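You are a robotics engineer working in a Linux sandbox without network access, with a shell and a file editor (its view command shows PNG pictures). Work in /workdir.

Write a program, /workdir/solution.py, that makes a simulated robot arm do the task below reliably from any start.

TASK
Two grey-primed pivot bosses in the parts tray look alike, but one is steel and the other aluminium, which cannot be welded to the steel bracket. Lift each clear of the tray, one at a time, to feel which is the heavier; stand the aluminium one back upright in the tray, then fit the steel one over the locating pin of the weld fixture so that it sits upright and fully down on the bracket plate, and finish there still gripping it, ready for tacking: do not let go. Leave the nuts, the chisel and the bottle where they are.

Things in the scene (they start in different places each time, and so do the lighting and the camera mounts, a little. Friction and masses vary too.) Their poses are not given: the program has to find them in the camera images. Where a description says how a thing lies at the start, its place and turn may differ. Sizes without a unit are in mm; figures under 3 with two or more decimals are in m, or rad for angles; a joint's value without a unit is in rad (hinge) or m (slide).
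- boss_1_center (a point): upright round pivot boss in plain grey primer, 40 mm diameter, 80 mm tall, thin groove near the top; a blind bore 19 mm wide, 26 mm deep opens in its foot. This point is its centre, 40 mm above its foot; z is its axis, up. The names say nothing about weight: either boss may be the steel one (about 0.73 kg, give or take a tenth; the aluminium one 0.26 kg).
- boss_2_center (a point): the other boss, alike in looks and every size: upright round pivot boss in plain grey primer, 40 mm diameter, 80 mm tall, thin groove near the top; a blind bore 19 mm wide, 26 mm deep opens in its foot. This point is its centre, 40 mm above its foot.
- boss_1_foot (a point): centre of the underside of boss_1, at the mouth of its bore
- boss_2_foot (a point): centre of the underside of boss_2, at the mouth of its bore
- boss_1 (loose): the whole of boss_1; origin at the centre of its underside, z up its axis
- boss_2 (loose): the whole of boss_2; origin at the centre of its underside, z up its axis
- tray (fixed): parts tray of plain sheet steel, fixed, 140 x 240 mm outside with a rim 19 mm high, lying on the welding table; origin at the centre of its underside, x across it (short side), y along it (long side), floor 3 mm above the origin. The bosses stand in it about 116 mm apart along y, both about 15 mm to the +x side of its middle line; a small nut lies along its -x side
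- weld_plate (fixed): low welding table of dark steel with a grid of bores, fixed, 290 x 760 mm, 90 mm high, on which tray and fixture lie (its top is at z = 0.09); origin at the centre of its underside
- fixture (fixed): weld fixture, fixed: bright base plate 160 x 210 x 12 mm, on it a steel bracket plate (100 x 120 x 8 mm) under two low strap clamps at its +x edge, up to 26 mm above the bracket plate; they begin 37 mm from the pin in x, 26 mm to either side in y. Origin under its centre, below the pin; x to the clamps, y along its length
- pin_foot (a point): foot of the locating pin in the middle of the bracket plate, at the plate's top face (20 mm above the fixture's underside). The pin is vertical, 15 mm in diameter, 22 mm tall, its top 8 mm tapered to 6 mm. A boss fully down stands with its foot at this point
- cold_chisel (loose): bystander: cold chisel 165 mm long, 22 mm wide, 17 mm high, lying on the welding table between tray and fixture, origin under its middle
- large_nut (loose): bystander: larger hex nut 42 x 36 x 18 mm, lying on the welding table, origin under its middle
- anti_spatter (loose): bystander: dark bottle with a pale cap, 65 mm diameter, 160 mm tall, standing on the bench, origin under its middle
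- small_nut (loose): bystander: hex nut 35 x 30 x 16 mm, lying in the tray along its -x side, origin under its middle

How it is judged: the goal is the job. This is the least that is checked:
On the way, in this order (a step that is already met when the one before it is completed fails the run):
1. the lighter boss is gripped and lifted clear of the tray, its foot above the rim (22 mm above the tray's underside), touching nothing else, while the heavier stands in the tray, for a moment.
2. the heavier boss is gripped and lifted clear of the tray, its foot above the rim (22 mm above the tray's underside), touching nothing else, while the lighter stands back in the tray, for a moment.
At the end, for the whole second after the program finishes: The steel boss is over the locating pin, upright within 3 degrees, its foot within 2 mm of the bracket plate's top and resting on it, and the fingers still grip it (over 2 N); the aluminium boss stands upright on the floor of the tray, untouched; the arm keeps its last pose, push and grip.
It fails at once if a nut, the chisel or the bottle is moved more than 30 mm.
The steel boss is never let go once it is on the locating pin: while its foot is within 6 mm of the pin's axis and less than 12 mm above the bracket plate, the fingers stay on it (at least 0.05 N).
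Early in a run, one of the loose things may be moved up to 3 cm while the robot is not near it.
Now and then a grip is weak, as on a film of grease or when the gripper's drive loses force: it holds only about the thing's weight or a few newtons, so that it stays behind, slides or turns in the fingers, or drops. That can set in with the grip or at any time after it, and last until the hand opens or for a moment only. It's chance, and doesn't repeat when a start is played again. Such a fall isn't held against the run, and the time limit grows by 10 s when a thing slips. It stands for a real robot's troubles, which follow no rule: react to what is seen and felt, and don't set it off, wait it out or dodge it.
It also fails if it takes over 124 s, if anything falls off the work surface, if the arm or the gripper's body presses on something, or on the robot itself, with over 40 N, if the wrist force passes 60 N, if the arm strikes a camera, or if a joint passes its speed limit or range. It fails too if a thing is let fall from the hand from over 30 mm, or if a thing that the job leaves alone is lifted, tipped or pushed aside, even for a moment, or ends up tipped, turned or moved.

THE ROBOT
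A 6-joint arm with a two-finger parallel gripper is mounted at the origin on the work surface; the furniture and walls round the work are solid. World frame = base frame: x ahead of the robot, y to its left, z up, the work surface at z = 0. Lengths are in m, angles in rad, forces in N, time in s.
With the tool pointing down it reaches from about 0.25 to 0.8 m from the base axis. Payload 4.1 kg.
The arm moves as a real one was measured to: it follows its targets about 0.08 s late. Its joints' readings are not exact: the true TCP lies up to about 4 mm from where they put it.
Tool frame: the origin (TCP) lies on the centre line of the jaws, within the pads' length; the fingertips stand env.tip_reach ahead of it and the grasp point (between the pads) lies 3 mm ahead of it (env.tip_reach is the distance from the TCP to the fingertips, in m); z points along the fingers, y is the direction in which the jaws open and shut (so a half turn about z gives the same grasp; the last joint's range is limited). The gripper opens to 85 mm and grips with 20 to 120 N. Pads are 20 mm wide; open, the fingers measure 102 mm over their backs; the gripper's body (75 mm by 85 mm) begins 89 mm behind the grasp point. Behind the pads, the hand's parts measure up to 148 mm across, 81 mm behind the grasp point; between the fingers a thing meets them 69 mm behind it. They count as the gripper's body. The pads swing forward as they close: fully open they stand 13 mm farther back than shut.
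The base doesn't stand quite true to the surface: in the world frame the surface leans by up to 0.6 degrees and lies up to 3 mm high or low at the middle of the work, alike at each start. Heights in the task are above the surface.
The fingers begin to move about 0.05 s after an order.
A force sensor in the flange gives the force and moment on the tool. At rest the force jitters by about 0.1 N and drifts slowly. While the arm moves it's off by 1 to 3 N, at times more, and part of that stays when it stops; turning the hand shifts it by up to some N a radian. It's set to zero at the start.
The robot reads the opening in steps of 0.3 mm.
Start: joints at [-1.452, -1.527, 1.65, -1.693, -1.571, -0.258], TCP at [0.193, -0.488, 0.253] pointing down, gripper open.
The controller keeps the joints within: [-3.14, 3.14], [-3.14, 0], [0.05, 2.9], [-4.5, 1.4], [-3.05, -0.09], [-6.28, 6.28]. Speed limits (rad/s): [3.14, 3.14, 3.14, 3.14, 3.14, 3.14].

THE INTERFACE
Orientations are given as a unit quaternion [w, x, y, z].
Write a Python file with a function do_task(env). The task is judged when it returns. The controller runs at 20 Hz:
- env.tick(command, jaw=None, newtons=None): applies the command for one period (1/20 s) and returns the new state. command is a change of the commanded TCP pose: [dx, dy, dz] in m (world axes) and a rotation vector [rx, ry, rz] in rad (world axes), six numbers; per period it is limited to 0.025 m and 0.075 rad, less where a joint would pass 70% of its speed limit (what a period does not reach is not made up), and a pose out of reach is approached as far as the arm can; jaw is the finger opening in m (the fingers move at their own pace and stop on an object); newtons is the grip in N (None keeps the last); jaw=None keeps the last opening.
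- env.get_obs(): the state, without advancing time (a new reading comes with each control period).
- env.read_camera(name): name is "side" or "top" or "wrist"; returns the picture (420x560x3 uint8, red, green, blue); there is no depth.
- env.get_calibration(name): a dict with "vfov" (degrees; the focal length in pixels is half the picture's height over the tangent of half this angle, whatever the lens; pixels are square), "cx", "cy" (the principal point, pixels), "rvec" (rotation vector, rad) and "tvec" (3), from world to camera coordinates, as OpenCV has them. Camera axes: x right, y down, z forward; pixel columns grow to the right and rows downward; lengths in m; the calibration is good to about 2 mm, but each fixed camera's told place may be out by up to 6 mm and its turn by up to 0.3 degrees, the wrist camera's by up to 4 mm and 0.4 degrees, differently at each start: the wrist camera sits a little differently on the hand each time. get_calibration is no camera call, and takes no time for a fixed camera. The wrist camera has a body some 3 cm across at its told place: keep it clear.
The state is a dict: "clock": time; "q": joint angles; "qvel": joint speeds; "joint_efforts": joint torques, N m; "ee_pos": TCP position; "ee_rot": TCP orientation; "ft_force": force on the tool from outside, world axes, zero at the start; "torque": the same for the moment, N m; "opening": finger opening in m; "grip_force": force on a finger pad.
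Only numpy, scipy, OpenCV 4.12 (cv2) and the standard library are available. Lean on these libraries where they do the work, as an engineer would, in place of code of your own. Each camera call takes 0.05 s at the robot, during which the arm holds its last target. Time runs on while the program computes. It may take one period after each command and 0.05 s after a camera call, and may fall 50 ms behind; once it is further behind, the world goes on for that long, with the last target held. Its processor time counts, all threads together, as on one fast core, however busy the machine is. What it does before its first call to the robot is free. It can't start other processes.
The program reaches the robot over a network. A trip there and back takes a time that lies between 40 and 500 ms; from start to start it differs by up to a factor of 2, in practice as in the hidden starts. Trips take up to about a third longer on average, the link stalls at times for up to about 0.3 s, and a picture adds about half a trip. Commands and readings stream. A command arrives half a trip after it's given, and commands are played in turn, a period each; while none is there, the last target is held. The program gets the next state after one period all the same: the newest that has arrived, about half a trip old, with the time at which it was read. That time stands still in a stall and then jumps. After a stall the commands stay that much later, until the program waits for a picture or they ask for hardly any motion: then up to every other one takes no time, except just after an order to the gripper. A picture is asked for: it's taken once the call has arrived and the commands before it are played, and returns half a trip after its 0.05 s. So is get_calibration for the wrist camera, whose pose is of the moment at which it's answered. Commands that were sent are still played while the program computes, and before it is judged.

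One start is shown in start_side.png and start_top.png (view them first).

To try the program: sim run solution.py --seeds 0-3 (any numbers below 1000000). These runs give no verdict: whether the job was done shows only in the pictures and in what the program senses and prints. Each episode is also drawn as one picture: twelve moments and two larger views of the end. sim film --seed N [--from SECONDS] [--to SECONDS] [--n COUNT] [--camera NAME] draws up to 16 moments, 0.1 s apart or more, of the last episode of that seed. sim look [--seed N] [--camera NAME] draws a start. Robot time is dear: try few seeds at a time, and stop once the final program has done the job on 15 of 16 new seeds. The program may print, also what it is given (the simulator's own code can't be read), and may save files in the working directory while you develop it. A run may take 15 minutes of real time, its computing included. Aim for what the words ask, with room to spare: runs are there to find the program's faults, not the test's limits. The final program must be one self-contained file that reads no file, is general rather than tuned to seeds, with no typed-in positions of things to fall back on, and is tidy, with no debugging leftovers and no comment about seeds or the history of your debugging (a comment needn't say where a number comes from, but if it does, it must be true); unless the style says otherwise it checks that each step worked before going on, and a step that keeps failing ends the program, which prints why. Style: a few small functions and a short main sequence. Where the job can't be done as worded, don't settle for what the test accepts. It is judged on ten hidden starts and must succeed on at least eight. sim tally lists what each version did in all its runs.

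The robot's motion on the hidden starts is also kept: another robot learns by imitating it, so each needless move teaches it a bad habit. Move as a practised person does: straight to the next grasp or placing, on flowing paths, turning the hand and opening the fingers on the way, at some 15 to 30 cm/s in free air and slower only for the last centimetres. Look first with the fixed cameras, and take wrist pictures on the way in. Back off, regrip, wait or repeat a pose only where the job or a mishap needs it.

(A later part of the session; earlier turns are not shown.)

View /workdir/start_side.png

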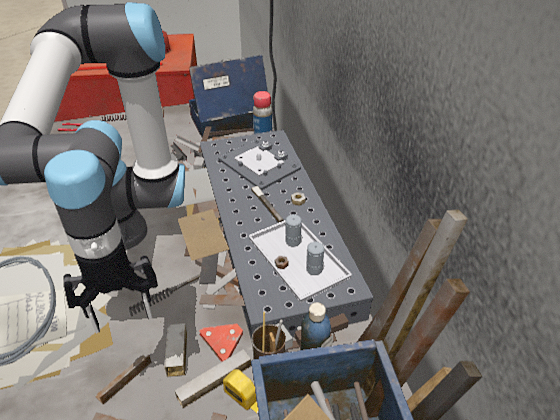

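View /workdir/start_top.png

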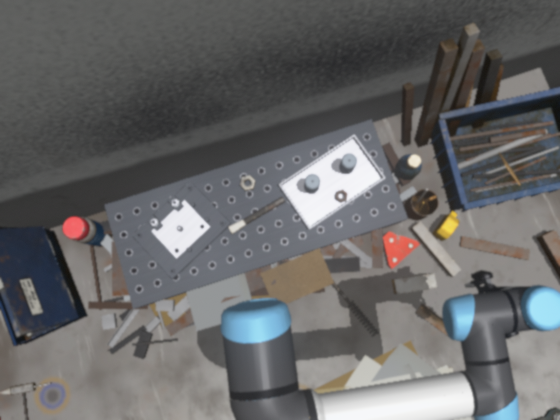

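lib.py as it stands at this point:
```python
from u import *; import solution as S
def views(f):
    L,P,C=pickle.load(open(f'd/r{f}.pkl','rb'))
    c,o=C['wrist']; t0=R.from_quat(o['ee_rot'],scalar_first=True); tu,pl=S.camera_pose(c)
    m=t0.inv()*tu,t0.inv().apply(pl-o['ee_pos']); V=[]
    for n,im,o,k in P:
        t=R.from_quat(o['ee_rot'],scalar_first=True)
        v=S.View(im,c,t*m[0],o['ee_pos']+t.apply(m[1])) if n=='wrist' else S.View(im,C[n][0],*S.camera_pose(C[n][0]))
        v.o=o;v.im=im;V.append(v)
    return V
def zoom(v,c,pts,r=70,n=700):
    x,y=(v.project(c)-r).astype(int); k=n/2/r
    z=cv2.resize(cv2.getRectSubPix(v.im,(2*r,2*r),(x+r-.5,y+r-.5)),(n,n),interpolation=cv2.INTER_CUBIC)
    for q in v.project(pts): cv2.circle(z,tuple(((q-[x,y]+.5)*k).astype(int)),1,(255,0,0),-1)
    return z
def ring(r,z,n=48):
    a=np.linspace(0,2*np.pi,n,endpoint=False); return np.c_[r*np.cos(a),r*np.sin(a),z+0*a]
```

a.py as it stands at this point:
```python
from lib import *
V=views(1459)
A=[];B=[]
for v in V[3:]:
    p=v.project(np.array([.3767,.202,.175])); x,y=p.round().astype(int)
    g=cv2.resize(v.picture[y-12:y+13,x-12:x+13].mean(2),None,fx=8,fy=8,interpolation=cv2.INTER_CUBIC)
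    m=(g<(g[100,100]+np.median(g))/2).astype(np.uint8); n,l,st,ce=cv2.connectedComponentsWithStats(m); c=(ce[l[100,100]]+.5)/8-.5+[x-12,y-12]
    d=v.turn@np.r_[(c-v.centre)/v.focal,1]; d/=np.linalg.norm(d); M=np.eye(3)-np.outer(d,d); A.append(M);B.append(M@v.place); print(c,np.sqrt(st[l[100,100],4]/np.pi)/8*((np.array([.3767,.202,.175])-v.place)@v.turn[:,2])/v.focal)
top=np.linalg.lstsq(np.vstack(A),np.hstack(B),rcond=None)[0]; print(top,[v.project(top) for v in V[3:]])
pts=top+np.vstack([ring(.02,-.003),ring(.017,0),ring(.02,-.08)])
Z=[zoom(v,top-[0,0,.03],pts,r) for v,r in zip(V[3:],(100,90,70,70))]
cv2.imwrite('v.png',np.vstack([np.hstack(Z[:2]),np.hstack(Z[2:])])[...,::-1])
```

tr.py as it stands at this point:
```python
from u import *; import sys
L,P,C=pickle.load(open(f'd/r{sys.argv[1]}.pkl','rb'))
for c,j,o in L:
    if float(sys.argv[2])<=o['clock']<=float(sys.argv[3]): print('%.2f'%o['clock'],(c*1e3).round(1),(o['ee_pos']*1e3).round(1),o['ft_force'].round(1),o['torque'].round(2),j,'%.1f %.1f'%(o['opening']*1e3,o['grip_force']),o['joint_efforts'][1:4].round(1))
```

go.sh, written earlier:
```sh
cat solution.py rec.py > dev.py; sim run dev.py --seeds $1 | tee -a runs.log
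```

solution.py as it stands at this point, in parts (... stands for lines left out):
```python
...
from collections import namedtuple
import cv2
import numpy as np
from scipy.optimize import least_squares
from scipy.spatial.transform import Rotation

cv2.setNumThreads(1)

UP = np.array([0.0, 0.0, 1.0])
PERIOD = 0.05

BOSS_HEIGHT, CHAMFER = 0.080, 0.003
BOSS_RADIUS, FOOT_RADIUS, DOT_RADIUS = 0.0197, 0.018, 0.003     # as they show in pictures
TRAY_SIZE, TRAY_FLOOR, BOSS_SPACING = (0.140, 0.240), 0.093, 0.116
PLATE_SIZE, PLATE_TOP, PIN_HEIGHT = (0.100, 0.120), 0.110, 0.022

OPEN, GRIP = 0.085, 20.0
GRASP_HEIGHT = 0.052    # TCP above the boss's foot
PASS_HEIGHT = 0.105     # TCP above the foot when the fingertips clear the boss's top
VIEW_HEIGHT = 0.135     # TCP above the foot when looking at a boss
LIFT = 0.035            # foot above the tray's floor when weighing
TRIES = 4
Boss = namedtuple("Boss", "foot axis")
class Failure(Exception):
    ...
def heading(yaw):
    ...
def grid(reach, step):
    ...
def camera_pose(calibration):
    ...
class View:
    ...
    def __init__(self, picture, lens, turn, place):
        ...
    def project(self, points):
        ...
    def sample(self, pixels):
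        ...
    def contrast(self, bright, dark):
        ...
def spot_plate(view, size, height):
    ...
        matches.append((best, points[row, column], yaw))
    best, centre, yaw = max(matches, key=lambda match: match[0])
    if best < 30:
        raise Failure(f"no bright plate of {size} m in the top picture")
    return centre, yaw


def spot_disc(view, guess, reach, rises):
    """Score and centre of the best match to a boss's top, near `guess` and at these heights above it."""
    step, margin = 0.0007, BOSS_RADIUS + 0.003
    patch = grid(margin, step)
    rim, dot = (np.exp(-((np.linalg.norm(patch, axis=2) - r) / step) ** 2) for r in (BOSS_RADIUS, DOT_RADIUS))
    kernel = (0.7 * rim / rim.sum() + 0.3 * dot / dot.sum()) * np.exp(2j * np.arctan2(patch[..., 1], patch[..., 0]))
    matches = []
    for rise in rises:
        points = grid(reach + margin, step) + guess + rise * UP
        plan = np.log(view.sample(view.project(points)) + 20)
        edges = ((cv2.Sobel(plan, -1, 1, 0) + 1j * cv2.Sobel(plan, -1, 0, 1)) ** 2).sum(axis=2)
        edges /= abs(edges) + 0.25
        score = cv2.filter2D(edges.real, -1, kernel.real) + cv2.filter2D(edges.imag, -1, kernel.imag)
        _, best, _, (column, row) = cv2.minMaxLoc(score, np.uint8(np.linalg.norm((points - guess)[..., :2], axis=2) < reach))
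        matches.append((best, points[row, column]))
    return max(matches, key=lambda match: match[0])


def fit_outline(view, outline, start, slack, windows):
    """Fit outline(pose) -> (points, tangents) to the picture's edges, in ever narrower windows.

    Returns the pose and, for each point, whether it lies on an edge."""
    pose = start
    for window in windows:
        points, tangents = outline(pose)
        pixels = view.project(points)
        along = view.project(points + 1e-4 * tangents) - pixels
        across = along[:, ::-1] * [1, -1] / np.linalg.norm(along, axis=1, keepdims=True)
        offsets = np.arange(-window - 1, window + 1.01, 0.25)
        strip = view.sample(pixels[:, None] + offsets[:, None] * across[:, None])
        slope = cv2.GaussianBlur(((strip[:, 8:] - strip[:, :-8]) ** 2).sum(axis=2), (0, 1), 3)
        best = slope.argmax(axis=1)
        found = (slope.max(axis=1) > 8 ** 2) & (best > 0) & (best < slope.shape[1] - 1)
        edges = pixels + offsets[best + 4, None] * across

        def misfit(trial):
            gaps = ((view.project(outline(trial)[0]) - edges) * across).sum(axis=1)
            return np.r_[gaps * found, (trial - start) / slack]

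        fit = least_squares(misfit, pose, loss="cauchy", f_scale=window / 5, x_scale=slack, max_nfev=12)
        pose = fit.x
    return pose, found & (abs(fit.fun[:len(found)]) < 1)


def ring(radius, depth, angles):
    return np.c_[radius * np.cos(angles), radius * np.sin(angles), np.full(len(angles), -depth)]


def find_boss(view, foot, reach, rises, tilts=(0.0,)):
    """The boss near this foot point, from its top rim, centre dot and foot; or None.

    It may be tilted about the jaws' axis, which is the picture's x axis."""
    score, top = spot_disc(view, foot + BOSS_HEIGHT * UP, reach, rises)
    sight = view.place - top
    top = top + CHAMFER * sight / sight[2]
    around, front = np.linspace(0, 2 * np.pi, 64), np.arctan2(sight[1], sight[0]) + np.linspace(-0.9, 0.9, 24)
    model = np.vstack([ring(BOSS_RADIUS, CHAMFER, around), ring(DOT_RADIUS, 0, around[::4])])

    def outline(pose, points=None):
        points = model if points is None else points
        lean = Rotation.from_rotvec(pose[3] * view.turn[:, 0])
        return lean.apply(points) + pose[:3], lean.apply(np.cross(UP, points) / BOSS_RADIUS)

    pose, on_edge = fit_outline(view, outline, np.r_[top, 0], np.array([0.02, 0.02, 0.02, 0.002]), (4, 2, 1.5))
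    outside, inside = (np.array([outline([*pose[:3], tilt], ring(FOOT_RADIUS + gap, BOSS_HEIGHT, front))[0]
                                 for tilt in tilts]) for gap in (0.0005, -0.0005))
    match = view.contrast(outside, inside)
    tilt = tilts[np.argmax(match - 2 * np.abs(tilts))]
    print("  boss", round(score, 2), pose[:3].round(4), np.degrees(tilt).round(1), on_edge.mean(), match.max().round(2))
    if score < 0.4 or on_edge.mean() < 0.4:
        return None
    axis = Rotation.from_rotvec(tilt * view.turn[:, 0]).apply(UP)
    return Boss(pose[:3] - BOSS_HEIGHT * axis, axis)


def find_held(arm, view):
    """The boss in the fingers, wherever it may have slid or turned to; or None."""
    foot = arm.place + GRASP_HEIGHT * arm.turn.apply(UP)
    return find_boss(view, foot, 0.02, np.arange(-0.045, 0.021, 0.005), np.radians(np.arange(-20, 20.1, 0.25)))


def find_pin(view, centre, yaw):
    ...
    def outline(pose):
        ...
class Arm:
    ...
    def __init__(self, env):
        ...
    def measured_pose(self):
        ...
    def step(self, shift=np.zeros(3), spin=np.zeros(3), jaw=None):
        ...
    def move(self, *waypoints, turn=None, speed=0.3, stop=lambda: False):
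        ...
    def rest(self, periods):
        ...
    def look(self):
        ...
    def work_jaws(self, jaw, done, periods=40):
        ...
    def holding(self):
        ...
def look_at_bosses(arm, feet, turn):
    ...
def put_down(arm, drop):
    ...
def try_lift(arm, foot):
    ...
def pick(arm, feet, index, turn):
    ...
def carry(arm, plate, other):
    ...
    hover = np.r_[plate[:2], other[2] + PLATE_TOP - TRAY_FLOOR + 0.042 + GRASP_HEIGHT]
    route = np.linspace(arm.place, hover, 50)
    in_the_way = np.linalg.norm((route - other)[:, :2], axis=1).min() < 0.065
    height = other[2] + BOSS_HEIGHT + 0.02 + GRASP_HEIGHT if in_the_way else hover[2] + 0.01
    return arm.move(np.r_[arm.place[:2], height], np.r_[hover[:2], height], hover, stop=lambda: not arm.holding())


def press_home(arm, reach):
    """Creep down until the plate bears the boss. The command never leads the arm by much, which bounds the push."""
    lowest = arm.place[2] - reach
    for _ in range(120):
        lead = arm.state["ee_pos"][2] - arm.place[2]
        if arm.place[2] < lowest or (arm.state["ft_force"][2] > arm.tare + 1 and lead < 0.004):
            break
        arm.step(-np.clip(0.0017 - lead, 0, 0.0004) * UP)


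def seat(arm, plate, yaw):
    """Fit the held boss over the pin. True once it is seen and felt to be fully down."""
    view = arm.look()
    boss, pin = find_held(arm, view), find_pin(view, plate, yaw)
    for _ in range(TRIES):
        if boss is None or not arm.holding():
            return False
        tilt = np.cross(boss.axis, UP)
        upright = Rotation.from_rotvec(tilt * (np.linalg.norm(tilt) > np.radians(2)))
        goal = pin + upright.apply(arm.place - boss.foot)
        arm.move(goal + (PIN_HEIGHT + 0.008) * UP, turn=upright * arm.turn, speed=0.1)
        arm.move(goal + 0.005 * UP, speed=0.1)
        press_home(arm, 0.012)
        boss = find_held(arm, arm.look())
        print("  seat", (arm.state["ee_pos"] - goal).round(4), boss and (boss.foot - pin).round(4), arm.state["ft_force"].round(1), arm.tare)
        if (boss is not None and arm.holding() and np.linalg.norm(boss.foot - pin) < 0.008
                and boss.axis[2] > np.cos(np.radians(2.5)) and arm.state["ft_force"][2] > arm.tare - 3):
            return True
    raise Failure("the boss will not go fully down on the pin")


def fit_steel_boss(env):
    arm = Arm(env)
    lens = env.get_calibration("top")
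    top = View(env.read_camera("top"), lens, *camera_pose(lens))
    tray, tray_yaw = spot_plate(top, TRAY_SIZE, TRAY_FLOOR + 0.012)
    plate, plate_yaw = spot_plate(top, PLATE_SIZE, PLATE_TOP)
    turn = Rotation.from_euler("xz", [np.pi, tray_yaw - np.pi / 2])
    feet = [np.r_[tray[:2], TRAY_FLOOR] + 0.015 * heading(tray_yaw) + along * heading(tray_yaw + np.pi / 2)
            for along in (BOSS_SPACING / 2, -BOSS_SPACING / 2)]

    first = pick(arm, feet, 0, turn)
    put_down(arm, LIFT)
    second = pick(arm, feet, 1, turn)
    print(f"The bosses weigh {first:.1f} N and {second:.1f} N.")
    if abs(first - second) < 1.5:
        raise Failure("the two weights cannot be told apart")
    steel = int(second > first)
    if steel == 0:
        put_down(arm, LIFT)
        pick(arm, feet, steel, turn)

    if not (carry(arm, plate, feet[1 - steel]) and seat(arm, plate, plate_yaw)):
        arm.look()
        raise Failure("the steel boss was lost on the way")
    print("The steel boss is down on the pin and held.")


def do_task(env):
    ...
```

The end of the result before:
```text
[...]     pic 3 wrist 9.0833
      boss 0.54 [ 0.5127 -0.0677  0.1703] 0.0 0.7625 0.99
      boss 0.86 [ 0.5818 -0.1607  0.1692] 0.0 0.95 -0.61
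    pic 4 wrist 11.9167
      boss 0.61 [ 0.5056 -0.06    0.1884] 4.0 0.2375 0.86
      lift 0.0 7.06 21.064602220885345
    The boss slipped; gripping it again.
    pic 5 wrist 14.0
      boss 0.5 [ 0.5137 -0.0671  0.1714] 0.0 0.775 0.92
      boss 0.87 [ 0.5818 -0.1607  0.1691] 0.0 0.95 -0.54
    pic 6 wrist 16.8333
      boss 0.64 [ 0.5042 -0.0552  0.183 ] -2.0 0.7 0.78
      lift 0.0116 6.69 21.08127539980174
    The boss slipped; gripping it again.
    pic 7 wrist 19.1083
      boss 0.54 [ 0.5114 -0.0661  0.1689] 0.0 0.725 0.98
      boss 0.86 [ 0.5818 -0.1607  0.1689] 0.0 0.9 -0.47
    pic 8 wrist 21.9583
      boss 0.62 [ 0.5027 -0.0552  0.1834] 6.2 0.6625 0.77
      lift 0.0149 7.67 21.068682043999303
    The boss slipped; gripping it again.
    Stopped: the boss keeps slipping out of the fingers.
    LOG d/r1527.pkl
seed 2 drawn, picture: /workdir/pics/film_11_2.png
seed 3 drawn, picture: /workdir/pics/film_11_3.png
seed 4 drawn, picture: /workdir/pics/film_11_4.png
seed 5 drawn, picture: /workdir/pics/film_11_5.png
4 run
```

```bash
cd /workdir; cat > a.py <<'E'
from lib import *
Z=[]
for f,ks in ((1529,(2,6,12,16)),(1530,(4,5,6,7)),(1527,(2,4,6,8))):
    V=views(f); Z.append(np.hstack([cv2.resize(V[k].im[200:400,155:355],(440,440),interpolation=cv2.INTER_CUBIC) for k in ks]))
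cv2.imwrite('v.png',np.vstack(Z)[...,::-1])
E
python3 a.py; python3 tr.py 1529 46.5 49.5 | cut -c1-130 | awk 'NR%2'; python3 tr.py 1529 5.5 7.6 | cut -c1-130
```

View /workdir/v.png

```text
46.52 [481.  -92.5 143.4] [481.8 -93.8 177.2] [-0.6  0.9 -1.4] [ 0.09  0.02 -0.02] 0.0 85.0 0.0 [-19.2 -25.7  -2.6]
46.62 [481.  -92.5 143.4] [481.1 -92.5 163.6] [ 0.4 -0.3 -0.6] [ 0.03  0.02 -0.  ] 0.0 85.0 0.0 [-22.1 -23.6  -2.4]
46.73 [481.  -92.5 143.4] [481.  -92.5 152.3] [-0.3  0.6 -0.9] [-0.01  0.01 -0.02] 0.0 85.0 0.0 [-24.1 -24.1  -2.4]
46.82 [481.  -92.5 143.4] [480.9 -92.4 145.5] [-0.4  0.1 -1. ] [ 0.01 -0.01  0.01] 0.0 85.0 0.0 [-25.5 -25.2  -2.3]
46.92 [481.  -92.5 143.4] [480.9 -92.5 143.4] [ 0.8 -0.2 -0.1] [-0.   -0.    0.01] 0.0 77.9 0.0 [-23.1 -22.1  -2.6]
47.02 [481.  -92.5 143.4] [481.  -92.5 143.3] [ 0.7 -0.3 -0.1] [-0.    0.   -0.01] 0.0 64.2 0.0 [-22.5 -21.6  -2.5]
47.12 [481.  -92.5 143.4] [481.  -92.5 143.4] [ 0.4 -0.1  0.1] [-0.    0.    0.01] 0.0 47.8 0.0 [-22.4 -21.5  -2.5]
47.22 [481.  -92.5 143.4] [481.3 -92.5 143.7] [-0.2  1.7  4.9] [ 0.43  0.13 -0.  ] 0.0 38.7 19.6 [-19.8 -19.3  -2.4]
47.33 [481.  -92.5 146.7] [481.3 -92.5 143.7] [0.3 1.2 4.6] [0.31 0.04 0.  ] None 38.7 19.6 [-20.4 -19.7  -2.3]
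47.42 [481.  -92.5 154.8] [481.2 -92.5 143.6] [1.2 0.6 2.5] [ 0.11 -0.18  0.01] None 38.7 20.3 [-21.5 -20.3  -2.2]
47.52 [481.  -92.5 164.6] [481.2 -92.5 143.6] [0.9 0.6 2.3] [ 0.11 -0.18  0.01] None 38.7 20.3 [-21.4 -20.3  -2.2]
47.62 [481.  -92.5 173.4] [481.2 -92.5 143.6] [1.1 0.8 2.3] [ 0.11 -0.18  0.  ] None 38.7 20.3 [-21.4 -20.2  -2.2]
47.73 [481.  -92.5 178.2] [481.  -92.5 144. ] [ 1.2  0.3 -2.1] [ 0.08 -0.26  0.  ] None 38.7 20.3 [-25.7 -24.6  -2.4]
47.82 [481.  -92.5 178.4] [480.9 -92.4 147.9] [ 0.6  0.5 -2. ] [ 0.13 -0.17  0.01] None 38.7 20.3 [-25.1 -24.5  -2.6]
47.92 [481.  -92.5 178.4] [480.9 -92.4 156.9] [ 0.7  1.  -2.2] [ 0.08 -0.09  0.01] None 38.4 20.3 [-23.2 -23.   -2.6]
48.76 [481.  -92.5 178.4] [481.1 -92.5 178.3] [ 1.6 -0.1 -2.2] [-0.09 -0.25  0.  ] None 37.8 20.3 [-22.3 -22.5  -2.4]
48.85 [481.  -92.5 178.4] [481.1 -92.5 178.3] [ 1.4 -0.1 -2. ] [-0.08 -0.27  0.  ] 0.085 37.8 20.3 [-22.4 -22.4  -2.4]
48.96 [481.  -92.5 178.4] [481.1 -92.5 178.3] [ 1.4 -0.  -2. ] [-0.09 -0.27  0.02] 0.085 37.8 20.3 [-22.3 -22.5  -2.4]
49.06 [481.  -92.5 178.4] [481.1 -92.5 178.3] [ 1.6 -0.2 -2. ] [-0.1  -0.25 -0.  ] 0.085 37.8 20.3 [-22.4 -22.3  -2.4]
49.16 [481.  -92.5 178.4] [481.1 -92.5 178.3] [ 1.3  0.  -2.2] [-0.09 -0.26  0.  ] 0.085 37.8 20.3 [-22.3 -22.4  -2.4]
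49.25 [481.  -92.5 178.4] [481.1 -92.5 178.3] [ 1.5 -0.1 -2.1] [-0.09 -0.25 -0.01] 0.085 37.8 20.3 [-22.3 -22.4  -2.4]
49.35 [481.  -92.5 178.4] [481.  -92.5 178.3] [ 0.1  0.4 -0.7] [ 0.01 -0.    0.01] 0.085 51.3 0.0 [-21.5 -22.   -2.5]
49.46 [481.  -92.5 180.9] [481.  -92.5 178.4] [ 0.5  0.3 -0.7] [-0.01 -0.01  0.  ] None 67.4 0.0 [-21.6 -22.2  -2.5]
5.54 [488.4 -99.  143. ] [488.4 -99.  158.4] [-0.7  0.1  0.4] [ 0.01  0.01 -0.01] 0.0 85.3 0.0 [-24.  -23.8  -2.4]
5.59 [488.4 -99.  143. ] [488.3 -98.9 152.9] [-0.3  1.  -0.6] [-0.01 -0.01 -0.  ] 0.0 85.3 0.0 [-25.  -24.1  -2.4]
5.64 [488.4 -99.  143. ] [488.3 -98.9 148.4] [ 0.3  1.1 -0.3] [-0.01 -0.01 -0.01] 0.0 85.3 0.0 [-25.8 -24.7  -2.4]
5.68 [488.4 -99.  143. ] [488.2 -98.9 145.7] [ 0.6 -0.3 -0.8] [ 0.   -0.01  0.01] 0.0 85.3 0.0 [-26.3 -25.1  -2.3]
5.73 [488.4 -99.  143. ] [488.2 -98.9 143.8] [ 0.6 -0.4 -0.1] [ 0.    0.01 -0.  ] 0.0 85.3 0.0 [-25.7 -23.9  -2.4]
5.79 [488.4 -99.  143. ] [488.3 -98.9 143.1] [ 0.2  0.3 -0.1] [-0.01  0.01 -0.01] 0.0 79.4 0.0 [-24.3 -22.5  -2.4]
5.84 [488.4 -99.  143. ] [488.3 -99.  143. ] [0.3 0.1 0.5] [ 0.  0. -0.] 0.0 72.1 0.0 [-23.5 -21.7  -2.5]
5.89 [488.4 -99.  143. ] [488.3 -99.  143. ] [0.1 0.1 0.7] [ 0. -0.  0.] 0.0 64.5 0.0 [-23.4 -21.4  -2.5]
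5.94 [488.4 -99.  143. ] [488.4 -99.  143. ] [-0.1  0.4  0.7] [-0.02  0.01 -0.  ] 0.0 57.1 0.0 [-23.4 -21.5  -2.6]
5.99 [488.4 -99.  143. ] [488.4 -99.  143. ] [0.  0.2 0.8] [ 0.   -0.01 -0.01] 0.0 49.5 0.0 [-23.4 -21.4  -2.5]
6.03 [488.4 -99.  143. ] [488.4 -99.  143. ] [0.2 0.6 1.3] [ 0.17 -0.28  0.01] 0.0 43.4 1.2 [-23.4 -21.4  -2.5]
6.08 [488.4 -99.  143. ] [488.6 -99.  143.3] [-1.7  1.9  5.2] [ 0.35  0.34 -0.  ] 0.0 38.7 19.7 [-18.3 -18.6  -2.5]
6.14 [488.4 -99.  143.9] [488.6 -99.  143.3] [-0.2  1.6  4.7] [ 0.28  0.02 -0.  ] None 38.7 19.7 [-21.3 -19.8  -2.3]
6.19 [488.4 -99.  146.4] [488.6 -99.  143.4] [-0.2  1.7  4.9] [ 0.27  0.04 -0.  ] None 38.7 19.7 [-21.2 -19.7  -2.2]
6.24 [488.4 -99.  150. ] [488.6 -99.  143.3] [-0.1  1.6  4.7] [ 0.28  0.02 -0.02] None 38.7 19.7 [-21.3 -19.7  -2.3]
6.29 [488.4 -99.  154.4] [488.6 -99.  143.3] [-0.3  1.7  4.9] [ 0.26  0.04 -0.  ] None 38.7 19.7 [-21.3 -19.6  -2.2]
6.34 [488.4 -99.  159.3] [488.6 -99.  143.3] [-0.   1.5  4.7] [ 0.27  0.02 -0.01] None 38.7 19.7 [-21.3 -19.7  -2.2]
6.39 [488.4 -99.  164.3] [488.6 -99.  143.4] [0.  1.5 4.7] [ 0.26  0.02 -0.  ] None 38.7 19.7 [-21.2 -19.7  -2.2]
6.43 [488.4 -99.  169. ] [488.6 -99.  143.3] [0.1 1.4 4.9] [ 0.26  0.03 -0.01] None 38.7 19.7 [-21.3 -19.8  -2.3]
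6.48 [488.4 -99.  173.1] [488.6 -99.  143.3] [0.  1.5 4.7] [ 0.28  0.01 -0.  ] None 38.7 19.7 [-21.2 -19.7  -2.2]
6.53 [488.4 -99.  176.1] [488.6 -99.  143.4] [0.9 1.3 3.6] [ 0.22 -0.1  -0.01] None 38.7 19.7 [-22.1 -20.7  -2.1]
6.59 [488.4 -99.  177.8] [488.3 -98.9 143.6] [ 0.3  0.4 -8.1] [-0.03 -0.05 -0.01] None 38.7 21.0 [-28.8 -26.8  -3. ]
6.64 [488.4 -99.  178. ] [487.9 -98.7 144.8] [-0.4  0.8 -8.8] [ 0.04  0.07 -0.02] None 38.7 21.0 [-30.1 -28.5  -3.4]
6.69 [488.4 -99.  178. ] [487.8 -98.7 147.6] [ 0.4 -0.  -9.3] [0.03 0.02 0.01] None 38.7 21.0 [-28.9 -27.4  -3.2]
6.74 [488.4 -99.  178. ] [487.9 -98.7 151.5] [ 1.3  0.5 -8.2] [ 0.02  0.01 -0.01] None 38.7 21.1 [-27.8 -26.4  -3.2]
6.78 [488.4 -99.  178. ] [487.9 -98.8 155.3] [ 0.7  0.  -8.3] [0.02 0.02 0.01] None 38.7 21.1 [-27.  -25.9  -3.3]
7.58 [488.4 -99.  178. ] [488.  -98.8 177.4] [-0.3  0.5 -7.6] [ 0.05  0.02 -0.02] None 38.7 21.1 [-26.1 -25.6  -3.3]
```

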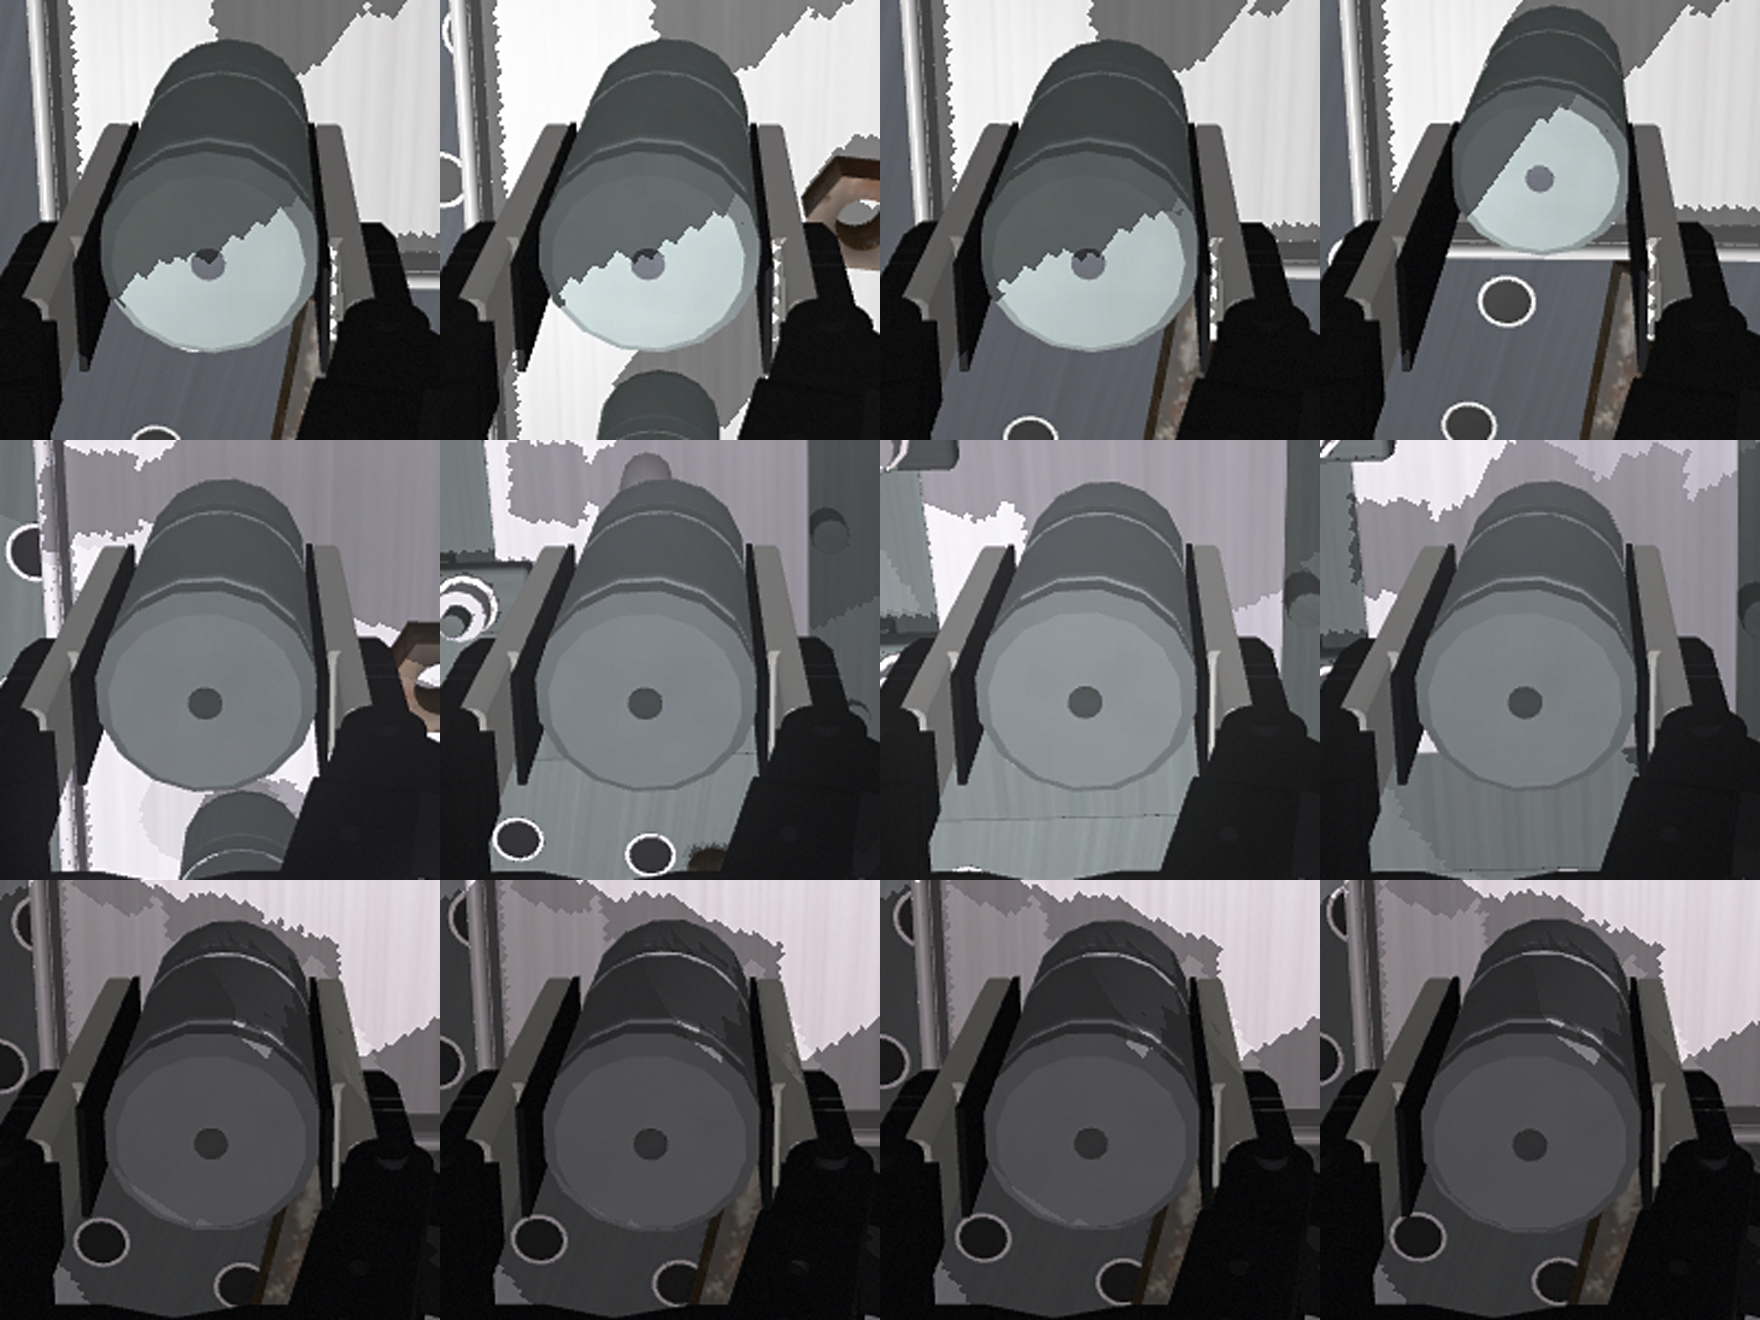

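```bash
cd /workdir; python3 - <<'E'
s=open('solution.py').read()
a=s.index('def spot_disc'); b=s.index('def fit_outline')
s=s[:a]+'''def spot_top(view, guess, reach, rises):
    """Score and centre of the best match to a boss's top, near `guess` and at these heights above it."""
    step = 0.0006
    patch = grid(BOSS_RADIUS + 0.005, step) @ [1, 1j, 0]
    sight = view.place - guess
    kernel = 0
    for radius, depth in TOP_RINGS:
        spoke = patch * (1 + depth / sight[2]) - depth * complex(*sight[:2]) / sight[2]
        band = np.exp(-((abs(spoke) - radius) / step) ** 2)
        kernel += band / band.sum() * np.exp(2j * np.angle(spoke)) / len(TOP_RINGS)
    points = grid(reach + BOSS_RADIUS + 0.005, step)
    near = np.uint8(np.linalg.norm(points, axis=2) < reach)
    matches = []
    for middle in guess + np.outer(rises, UP):
        plan = np.log(view.sample(view.project(middle + points)) + 20)
        edges = ((cv2.Sobel(plan, -1, 1, 0) + 1j * cv2.Sobel(plan, -1, 0, 1)) ** 2).sum(axis=2)
        edges /= abs(edges) + 0.06
        score = cv2.filter2D(edges.real, -1, kernel.real) + cv2.filter2D(edges.imag, -1, kernel.imag)
        _, best, _, (column, row) = cv2.minMaxLoc(score, near)
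        matches.append((best, middle + points[row, column]))
    return max(matches, key=lambda match: match[0])


'''+s[b:]
s=s.replace('''BOSS_HEIGHT, CHAMFER = 0.080, 0.003
BOSS_RADIUS, FOOT_RADIUS, DOT_RADIUS = 0.0197, 0.018, 0.003     # as they show in pictures
''','''BOSS_HEIGHT, BOSS_RADIUS = 0.080, 0.020
# Circles that show on a boss, as (radius, depth below its top): centre dot, both edges of the chamfer; foot.
TOP_RINGS = (0.003, 0.0), (0.0168, 0.0), (0.0197, 0.003)
FOOT_RING = 0.0178, BOSS_HEIGHT
''')
a=s.index('def find_boss'); b=s.index('def find_held')
s=s[:a]+'''def find_boss(view, foot, reach, rises, tilts=(0.0,)):
    """The boss near this foot point, or None. It may be tilted about the jaws' axis (the picture's x axis)."""
    score, top = spot_top(view, foot + BOSS_HEIGHT * UP, reach, rises)
    model = np.vstack([ring(radius, depth, np.arange(0, 2 * np.pi, 0.1)) for radius, depth in TOP_RINGS])
    top, on_edge = fit_outline(view, lambda place: (place + model, np.cross(UP, model)), top, 0.01, (2, 1.5, 1.5))
    sight = view.place - top
    front = np.arctan2(sight[1], sight[0]) + np.linspace(-0.9, 0.9, 24)
    leans = Rotation.from_rotvec(np.outer(tilts, view.turn[:, 0])).as_matrix()
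    outside, inside = (top + ring(FOOT_RING[0] + gap, FOOT_RING[1], front) @ leans.transpose(0, 2, 1)
                       for gap in (0.0004, -0.0004))
    axis = leans[np.argmax(view.contrast(outside, inside) - 2 * np.abs(tilts))] @ UP
    print("  boss", round(score, 2), top.round(4), np.degrees(axis@np.cross(view.turn[:,0],UP)).round(1), on_edge.reshape(3,-1).mean(1).round(2))
    return Boss(top - BOSS_HEIGHT * axis, axis) if score > 0.35 else None


'''+s[b:]
s=s.replace('foot, 0.02, np.arange(-0.045, 0.021, 0.005)','foot, 0.012, np.arange(-0.044, 0.021, 0.004)').replace('> 8 ** 2','> 5 ** 2')
open('solution.py','w').write(s)
E
cat > ev.py <<'E'
from lib import *; import sys,io,contextlib,time
class A: pass
for f in sys.argv[1:]:
    V=views(f); print(f)
    tray,yaw=S.spot_plate(V[0],S.TRAY_SIZE,.105)
    feet=[np.r_[tray[:2],.093]+.015*S.heading(yaw)+al*S.heading(yaw+np.pi/2) for al in (.058,-.058)]
    for k,v in enumerate(V[1:],1):
        o=v.o;a=A();a.place=o['ee_pos'];a.turn=R.from_quat(o['ee_rot'],scalar_first=True)
        b=io.StringIO();t=time.time()
        with contextlib.redirect_stdout(b):
            if o['opening']<.05:
                r=S.find_held(a,v)
                if r: print('top',(a.turn.inv().apply(r.foot+.08*r.axis-a.place)*1e3).round(1),'foot',(a.turn.inv().apply(r.foot-a.place)*1e3).round(1))
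            elif 'a' in sys.argv[0] or 1:
                for ft in feet: S.find_boss(v,ft,.055,(-.009,-.003,.003,.009))
        print(k,b.getvalue().replace('\n',' '),'%.2f'%(time.time()-t))
E
python3 ev.py 1349 1350 1526 1527 1529 1530
```

```text
1349
1   boss 0.18 [ 0.5255 -0.1349  0.1791] 0.0 [0.4  0.21 0.25]   boss 0.74 [ 0.526  -0.24    0.1728] 0.0 [1.   0.59 0.9 ]  0.16
2   boss 0.68 [ 0.5241 -0.241   0.2069] 0.0 [1.   0.27 0.65] top [  0.4   2.1 -28.4] foot [ 0.5  2.1 51.6]  0.09
3   boss 0.73 [ 0.468  -0.1385  0.1732] 0.0 [1.   0.52 0.87]   boss 0.84 [ 0.526  -0.2403  0.1715] 0.0 [1.   1.   0.83]  0.14
4   boss 0.63 [ 0.4658 -0.1393  0.2072] 0.0 [1.   0.29 0.62] top [ -0.3   2.1 -27. ] foot [-0.2  2.  53. ]  0.09
5   boss 0.67 [0.3778 0.271  0.2288] 0.0 [1.   0.33 0.67] top [ -0.2   2.1 -27.3] foot [-0.1  2.  52.7]  0.09
6   boss 0.67 [0.372  0.271  0.1934] -0.2 [1.   0.35 0.68] top [ -0.2   2.1 -27.3] foot [-0.6  2.2 52.7]  0.09
1350
1   boss 0.27 [0.339  0.2968 0.1818] 0.0 [0.13 0.35 0.4 ]   boss 0.78 [0.3768 0.2019 0.1754] 0.0 [1.   0.92 0.84]  0.13
2   boss 0.78 [0.3782 0.2022 0.2096] 0.0 [1.   0.76 0.71] top [  0.4  -1.8 -28.1] foot [ 0.5 -2.  51.9]  0.09
3   boss 0.79 [0.3365 0.307  0.1761] 0.0 [1.   0.9  0.81]   boss 0.67 [0.3806 0.2035 0.1745] 0.0 [1.   0.65 0.52]  0.13
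4   boss 0.78 [0.3383 0.3072 0.2108] 0.0 [0.98 0.7  0.78] top [  0.7  -1.9 -28.4] foot [ 0.7 -1.9 51.6]  0.08
5   boss 0.79 [ 0.4898 -0.1238  0.2301] 0.0 [0.98 0.73 0.78] top [  0.6  -1.8 -28.3] foot [ 0.7 -1.9 51.7]  0.09
6   boss 0.8 [ 0.497  -0.1272  0.1893] 0.0 [1.   0.81 0.78] top [  0.7  -1.7 -28.4] foot [ 0.3 -1.7 51.6]  0.09
1526
1   boss 0.63 [ 0.4888 -0.1108  0.1748] 0.0 [1.   0.21 0.79]   boss 0.74 [ 0.5499 -0.2137  0.1719] 0.0 [0.65 0.98 0.68]  0.13
2   boss 0.64 [ 0.4875 -0.1108  0.2083] -0.2 [1.   0.11 0.75] top [ -0.3   1.  -27.2] foot [-0.5  0.9 52.8]  0.08
3   boss 0.63 [ 0.4877 -0.111   0.1746] 0.0 [1.   0.1  0.83]   boss 0.77 [ 0.5499 -0.2138  0.1722] 0.0 [0.63 1.   0.98]  0.12
4   boss 0.66 [ 0.5489 -0.214   0.2046] 0.0 [1.   0.17 0.78] top [ -0.    1.  -25.7] foot [ 0.   1.  54.3]  0.08
5   boss 0.64 [ 0.4877 -0.111   0.1745] 0.0 [1.   0.13 0.83]   boss 0.79 [ 0.5508 -0.2136  0.1719] 0.0 [0.76 1.   0.95]  0.12
6   boss 0.65 [ 0.4864 -0.1111  0.2082] -0.2 [1.   0.14 0.79] top [ -0.1   1.  -27.5] foot [-0.3  0.9 52.5]  0.08
7   boss 0.68 [0.3547 0.2197 0.23  ] 0.0 [1.   0.33 0.79] top [ -0.2   1.  -27.4] foot [-0.1  0.8 52.6]  0.08
8   boss 0.67 [0.3571 0.2258 0.1936] 0.0 [1.   0.33 0.79] top [ -0.2   1.  -27.4] foot [-0.3  1.2 52.6]  0.08
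1527
1   boss 0.67 [ 0.514  -0.0684  0.1704] 0.0 [0.65 0.84 0.65]   boss 0.89 [ 0.5818 -0.1607  0.1691] 0.0 [0.97 1.   0.89]  0.12
2   boss 0.82 [ 0.5121 -0.0693  0.2043] 0.0 [1.   0.84 0.67] top [ -0.8   1.8 -26.4] foot [-0.7  1.7 53.6]  0.08
3   boss 0.8 [ 0.5127 -0.0679  0.1708] 0.0 [1.   0.84 0.65]   boss 0.89 [ 0.5818 -0.1607  0.1688] 0.0 [0.98 1.   0.89]  0.12
4   boss 0.82 [ 0.5108 -0.0686  0.2044] 0.0 [1.   0.71 0.6 ] top [ -0.1   1.8 -27.7] foot [ 0.   1.7 52.3]  0.08
5   boss 0.75 [ 0.5136 -0.0668  0.1706] 0.0 [0.94 0.81 0.67]   boss 0.9 [ 0.5818 -0.1607  0.169 ] 0.0 [1.   1.   0.92]  0.12
6   boss 0.82 [ 0.5116 -0.0675  0.2043] 0.0 [1.   0.86 0.68] top [ -0.7   1.8 -26.4] foot [-0.6  1.7 53.6]  0.08
7   boss 0.81 [ 0.5119 -0.0668  0.1706] 0.0 [1.   0.78 0.7 ]   boss 0.89 [ 0.5818 -0.1607  0.169 ] 0.0 [0.97 0.98 0.9 ]  0.11
8   boss 0.82 [ 0.5101 -0.0676  0.2045] 0.0 [1.   0.76 0.73] top [  0.6   1.8 -29.2] foot [ 0.7  1.7 50.8]  0.09
1529
1   boss 0.86 [ 0.4884 -0.0991  0.1713] 0.0 [1.   0.71 0.86]   boss 0.79 [ 0.5494 -0.202   0.1701] 0.0 [1.   0.92 0.89]  0.12
2   boss 0.75 [ 0.4869 -0.0996  0.2054] 0.0 [0.98 0.79 0.67] top [  0.    1.4 -28. ] foot [ 0.1  1.3 52. ]  0.09
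3   boss 0.86 [ 0.4869 -0.0965  0.172 ] 0.0 [0.98 0.76 0.73]   boss 0.8 [ 0.5493 -0.202   0.1699] 0.0 [1.   0.83 0.87]  0.12
4   boss 0.73 [ 0.4851 -0.0967  0.2053] 0.0 [0.84 0.7  0.71] top [ -0.7   1.4 -26.5] foot [-0.6  1.3 53.5]  0.09
5   boss 0.86 [ 0.485  -0.0974  0.1718] 0.0 [1.   0.76 0.78]   boss 0.78 [ 0.5493 -0.2019  0.1699] 0.0 [0.98 0.92 0.79]  0.13
6   boss 0.74 [ 0.5481 -0.2028  0.205 ] 0.0 [0.98 0.79 0.86] top [  0.2   1.4 -28.1] foot [ 0.2  1.4 51.9]  0.09
7   boss 0.86 [ 0.4851 -0.0975  0.1721] 0.0 [1.   0.79 0.79]   boss 0.81 [ 0.5476 -0.2012  0.1698] 0.0 [1.   0.92 0.87]  0.12
8   boss 0.77 [ 0.5464 -0.202   0.205 ] 0.0 [1.   0.83 0.84] top [  0.2   1.4 -28.5] foot [ 0.2  1.4 51.5]  0.08
9   boss 0.86 [ 0.485  -0.0974  0.1718] 0.0 [0.98 0.78 0.83]   boss 0.8 [ 0.5462 -0.2007  0.1699] 0.0 [1.   0.95 0.87]  0.12
10   boss 0.71 [ 0.545  -0.2016  0.2051] 0.0 [0.81 0.83 0.81] top [  0.2   1.4 -28.4] foot [ 0.3  1.4 51.6]  0.08
11   boss 0.86 [ 0.485  -0.0974  0.1719] 0.0 [1.   0.78 0.84]   boss 0.79 [ 0.5453 -0.2012  0.17  ] 0.0 [1.   0.84 0.9 ]  0.12
12   boss 0.76 [ 0.4834 -0.0977  0.2053] 0.0 [0.92 0.73 0.73] top [ -0.2   1.4 -27.4] foot [-0.1  1.3 52.6]  0.10
13   boss 0.85 [ 0.4832 -0.0949  0.1716] 0.0 [1.   0.76 0.79]   boss 0.81 [ 0.5453 -0.2012  0.1699] 0.0 [1.   0.84 0.89]  0.13
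14   boss 0.75 [ 0.4816 -0.0954  0.2054] 0.0 [0.98 0.75 0.71] top [ -0.4   1.4 -27. ] foot [-0.3  1.3 53. ]  0.09
15   boss 0.83 [ 0.4811 -0.0926  0.1717] 0.0 [0.98 0.75 0.76]   boss 0.8 [ 0.5453 -0.2013  0.17  ] 0.0 [0.89 0.89 0.87]  0.12
16   boss 0.78 [ 0.4798 -0.0933  0.1715] 0.2 [1.   0.92 0.63] top [-0.1  1.5  6.9] foot [ 0.3  1.5 86.9]  0.09
17   boss 0.84 [ 0.4795 -0.0937  0.1717] 0.0 [1.   0.75 0.83]   boss 0.81 [ 0.5453 -0.2012  0.17  ] 0.0 [0.84 0.94 0.9 ]  0.12
18   boss 0.79 [ 0.4782 -0.0943  0.1714] 0.2 [0.98 0.87 0.57] top [-0.4  1.5  7.4] foot [-0.1  1.5 87.4]  0.10
1530
1   boss 0.76 [0.3882 0.2656 0.1721] 0.0 [0.73 0.7  0.78]   boss 0.8 [0.4401 0.1632 0.1702] 0.0 [0.62 1.   0.9 ]  0.12
2   boss 0.78 [0.3872 0.2648 0.2063] 0.0 [1.   0.95 0.73] top [ -0.2   0.9 -26.5] foot [-0.2  0.9 53.5]  0.09
3   boss 0.79 [0.387  0.2648 0.172 ] 0.0 [0.78 0.89 0.76]   boss 0.78 [0.4401 0.163  0.17  ] 0.0 [0.6  1.   0.89]  0.12
4   boss 0.84 [0.4391 0.1622 0.2051] -0.2 [1.   0.83 0.79] top [  0.4   0.9 -28.4] foot [ 0.1  0.8 51.6]  0.08
5   boss 0.85 [ 0.5191 -0.2046  0.2305] -0.2 [1.   1.   0.83] top [  0.5   0.9 -28.4] foot [ 0.2  0.9 51.6]  0.08
6   boss 0.69 [ 0.5352 -0.2233  0.2029] -8.0 [0.49 0.22 0.29] top [  3.5   1.5 -33.7] foot [ 0.9  1.5 46.2]  0.09
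7   boss 0.79 [ 0.5282 -0.2047  0.1847] 1.0 [1.   1.   0.75] top [  0.2   0.9 -27.7] foot [-0.5  0.9 52.3]  0.09
8   boss 0.76 [ 0.5351 -0.2233  0.2035] -7.7 [0.79 0.24 0.3 ] top [  3.9   1.4 -34.1] foot [ 1.   1.4 45.8]  0.08
9   boss 0.79 [ 0.5289 -0.2049  0.1847] 0.2 [1.   0.98 0.76] top [  1.2   0.9 -28.6] foot [-2.1  1.1 51.3]  0.08
```

```bash
cd /workdir; python3 - <<'E'
s=open('solution.py').read()
a=s.index('    top, on_edge = fit_outline'); b=s.index('    print("  boss"')
s=s[:a]+'''    sight = view.place - top
    front = np.arctan2(sight[1], sight[0]) + np.linspace(-0.9, 0.9, 24)
    leans = Rotation.from_rotvec(np.outer(tilts, view.turn[:, 0])).as_matrix().transpose(0, 2, 1)
    outside, inside = (ring(FOOT_RING[0] + gap, FOOT_RING[1], front) @ leans for gap in (0.0004, -0.0004))
    lean = np.eye(3)
    for window in (2, 2, 1.5, 1.5):
        top, on_edge = fit_outline(view, lambda place: (place + model @ lean, np.cross(UP, model) @ lean), top, 0.01, [window])
        lean = leans[np.argmax(view.contrast(top + outside, top + inside) - 2 * np.abs(tilts))]
    axis = lean[2]
'''+s[b:]
a=s.index('def press_home'); b=s.index('def fit_steel_boss')
s=s[:a]+'''def press_home(arm, reach):
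    """Creep down until the plate bears the boss. The command never leads the arm by much, which bounds the push."""
    lowest = arm.place[2] - reach
    for _ in range(120):
        lead = arm.state["ee_pos"][2] - arm.place[2]
        if arm.place[2] < lowest or (arm.state["ft_force"][2] > arm.tare + 1 and lead < 0.003):
            break
        arm.step(-np.clip(0.001 - lead, 0, 0.0004) * UP)


def seat(arm, plate, yaw):
    """Fit the held boss over the pin. True once it is seen and felt to be fully down, False if it is lost."""
    for _ in range(TRIES):
        view = arm.look()
        boss = find_held(arm, view)
        if boss is None or not arm.holding():
            return False
        plate = find_pin(view, plate, yaw)
        offset, tilt = boss.foot - plate, np.cross(boss.axis, UP)
        on_pin = np.linalg.norm(offset[:2]) < 0.005 and offset[2] < PIN_HEIGHT / 2
        upright = np.linalg.norm(tilt) < np.radians(2)
        print("  seat", offset.round(4), arm.state["ft_force"].round(1), round(arm.tare, 1))
        if on_pin and upright and offset[2] < 0.006 and arm.state["ft_force"][2] > arm.tare - 2:
            return True
        righting = Rotation.from_rotvec(0 * tilt if upright else tilt)
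        goal = plate + righting.apply(arm.place - boss.foot)
        if not on_pin and offset[2] < PIN_HEIGHT + 0.005:
            arm.move(arm.place + (PIN_HEIGHT + 0.010 - offset[2]) * UP)
        over_pin = [] if on_pin else [goal + (PIN_HEIGHT + 0.010) * UP]
        arm.move(*over_pin, goal + 0.004 * UP, turn=righting * arm.turn, speed=0.07)
        press_home(arm, 0.012)
    raise Failure("the boss will not go fully down on the pin")


'''+s[b:]
s=s.replace('TRIES = 4','TRIES = 6').replace('PLATE_SIZE, PLATE_TOP, PIN_HEIGHT = (0.100, 0.120)','PLATE_SIZE, PLATE_TOP, PIN_HEIGHT = (0.0992, 0.1192)')
open('solution.py','w').write(s)
E
python3 ev.py 1530 | tail -5; bash go.sh 6-11 | grep -v -e '^    pic' -e 'drawn' -e '  boss'
```

```text
5   boss 0.85 [ 0.5191 -0.2045  0.2303] -0.2 [1.   0.98 0.84] top [  0.3   0.9 -28.2] foot [ 0.1  0.9 51.8]  0.09
6   boss 0.69 [ 0.5342 -0.22    0.198 ] -7.0 [0.95 0.65 0.75] top [  0.7   0.9 -28.4] foot [-0.5  0.9 51.6]  0.10
7   boss 0.79 [ 0.5283 -0.2049  0.1851] 1.0 [1.   0.97 0.75] top [  0.5   0.9 -28.1] foot [-0.3  0.9 51.9]  0.09
8   boss 0.76 [ 0.5339 -0.2198  0.1982] -6.5 [1.   0.98 0.79] top [  0.8   0.9 -28.5] foot [-0.4  1.  51.5]  0.10
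9   boss 0.79 [ 0.5289 -0.205   0.1847] 0.0 [1.   0.97 0.76] top [  1.2   0.9 -28.7] foot [-2.4  1.1 51.2]  0.09
seed 6: ran (39.93 s, 1.43 s of it while the program computed)
  peaks (forces smoothed over 0.04 s; joint_speed as a share of its limit): {'wrist_N': 14.67, 'joint_speed': 0.22}
  printed:
      lift -0.0008 0.03 5.647216219867914
    The boss slipped; gripping it again.
      lift 0.0335 8.78 21.11068646868148
      lift 0.0296 2.42 26.452024079480907
    The boss slipped; gripping it again.
      lift 0.0356 1.93 20.863427731164848
    The bosses weigh 8.8 N and 1.9 N.
      lift 0.0334 8.12 21.103948607812555
      pin [0.388 0.246 0.11 ] [0.388  0.2433 0.1139 0.5405] [0.08 0.92 1.   0.68]
      seat [ 0.0018 -0.0043  0.0371] [-1.7  0.9 -6.9] 0.3
      pin [0.39   0.2413 0.1139] [0.3878 0.2431 0.1137 0.5416] [0.04 0.84 1.   0.6 ]
      seat [0.0008 0.0003 0.0009] [-6.5 -1.4 14. ] 0.3
    The steel boss is down on the pin and held.
    LOG d/r1710.pkl
seed 7: ran (28.24 s, 1.1 s of it while the program computed)
  peaks (forces smoothed over 0.04 s; joint_speed as a share of its limit): {'wrist_N': 11.22, 'joint_speed': 0.32}
  printed:
      lift 0.0332 8.29 21.122717948750562
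      lift 0.0353 3.93 20.463920109631744
    The bosses weigh 8.3 N and 3.9 N.
      lift 0.033 7.71 21.121843177151618
      pin [ 0.53  -0.126  0.11 ] [ 0.5325 -0.1263  0.1092  0.6456] [0.2  0.96 1.   0.4 ]
      seat [ 0.0032 -0.0009  0.0422] [-0.7  0.3 -7.7] 0.1
      pin [ 0.5325 -0.1243  0.1092] [ 0.5324 -0.1263  0.1089  0.646 ] [0.2  0.96 1.   0.52]
      seat [ 0.0005 -0.0002  0.0007] [-3.7  2.1 11. ] 0.1
    The steel boss is down on the pin and held.
    LOG d/r1713.pkl
seed 8: ran (28.13 s, 1.05 s of it while the program computed)
  peaks (forces smoothed over 0.04 s; joint_speed as a share of its limit): {'wrist_N': 12.06, 'joint_speed': 0.3}
  printed:
      lift 0.0337 6.53 21.03520832438317
      lift 0.0349 3.1 21.070095495779242
    The bosses weigh 6.5 N and 3.1 N.
      lift 0.0341 6.6 21.031042169827437
      pin [ 0.476 -0.178  0.11 ] [ 0.4751 -0.1778  0.109   0.5582] [0.04 0.84 1.   0.64]
      seat [-0.003  -0.0057  0.0434] [ 3.3 -0.3 -6.5] -0.4
      pin [ 0.4771 -0.1778  0.109 ] [ 0.4751 -0.1776  0.1087  0.5573] [0.16 0.72 1.   0.56]
      seat [ 0.0005 -0.0005  0.0007] [ 0.1  1.  12. ] -0.4
    The steel boss is down on the pin and held.
    LOG d/r1715.pkl
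seed 9: ran (20.88 s, 0.85 s of it while the program computed)
  peaks (forces smoothed over 0.04 s; joint_speed as a share of its limit): {'wrist_N': 12.58, 'joint_speed': 0.3}
  printed:
      lift 0.0344 2.93 20.452875041390826
      lift 0.0342 8.01 21.9391283319111
    The bosses weigh 2.9 N and 8.0 N.
      pin [ 0.504 -0.088  0.11 ] [ 0.5035 -0.0852  0.1091  0.445 ] [0.   0.92 1.   0.64]
      seat [ 0.0063 -0.0004  0.045 ] [-0.8  0.6 -7.2] -0.1
      pin [ 0.5055 -0.0872  0.1091] [ 0.5032 -0.0849  0.1088  0.4457] [0.12 0.8  0.96 0.6 ]
      seat [ 0.0008 -0.0004  0.0013] [-2.8  1.7 12.2] -0.1
    The steel boss is down on the pin and held.
    LOG d/r1716.pkl
seed 10: ran (30.32 s, 1.32 s of it while the program computed)
  peaks (forces smoothed over 0.04 s; joint_speed as a share of its limit): {'wrist_N': 40.55, 'joint_speed': 0.2}
  printed:
      lift 0.031 7.18 29.078058861023237
      lift 0.0008 1.16 7.239754209287952
    The boss slipped; gripping it again.
      lift 0.0354 3.5 20.501908459464175
    The bosses weigh 7.2 N and 3.5 N.
      lift 0.0338 8.2 21.098232198410187
      pin [0.376 0.234 0.11 ] [0.3759 0.2329 0.1097 0.4736] [0.12 0.88 0.96 0.72]
      seat [0.0009 0.0002 0.0371] [-0.1 -1.  -7.3] 0.5
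      pin [0.3759 0.2349 0.1097] [0.3756 0.2326 0.1092 0.4733] [0.08 0.8  0.96 0.56]
      seat [0.0009 0.0004 0.0004] [-4.  -2.1 15.5] 0.5
    The steel boss is down on the pin and held.
    LOG d/r1757.pkl
seed 11: ran (28.02 s, 1.02 s of it while the program computed)
  peaks (forces smoothed over 0.04 s; joint_speed as a share of its limit): {'wrist_N': 11.7, 'joint_speed': 0.29}
  printed:
      lift 0.0337 6.44 21.045937297287878
      lift 0.0356 3.1 20.50421435621821
    The bosses weigh 6.4 N and 3.1 N.
      lift 0.0337 6.63 21.051882258517196
      pin [ 0.49  -0.176  0.11 ] [ 0.4923 -0.1744  0.1064  0.6666] [0.04 1.   1.   0.64]
      seat [-0.0062 -0.0065  0.0431] [ 0.7 -0.6 -6.6] 0.0
      pin [ 0.4923 -0.1784  0.1064] [ 0.4923 -0.1743  0.1064  0.6661] [0.16 1.   1.   0.6 ]
      seat [ 0.0004 -0.0003  0.0006] [-2.5  1.3 12.3] 0.0
    The steel boss is down on the pin and held.
    LOG d/r1766.pkl
6 run
```

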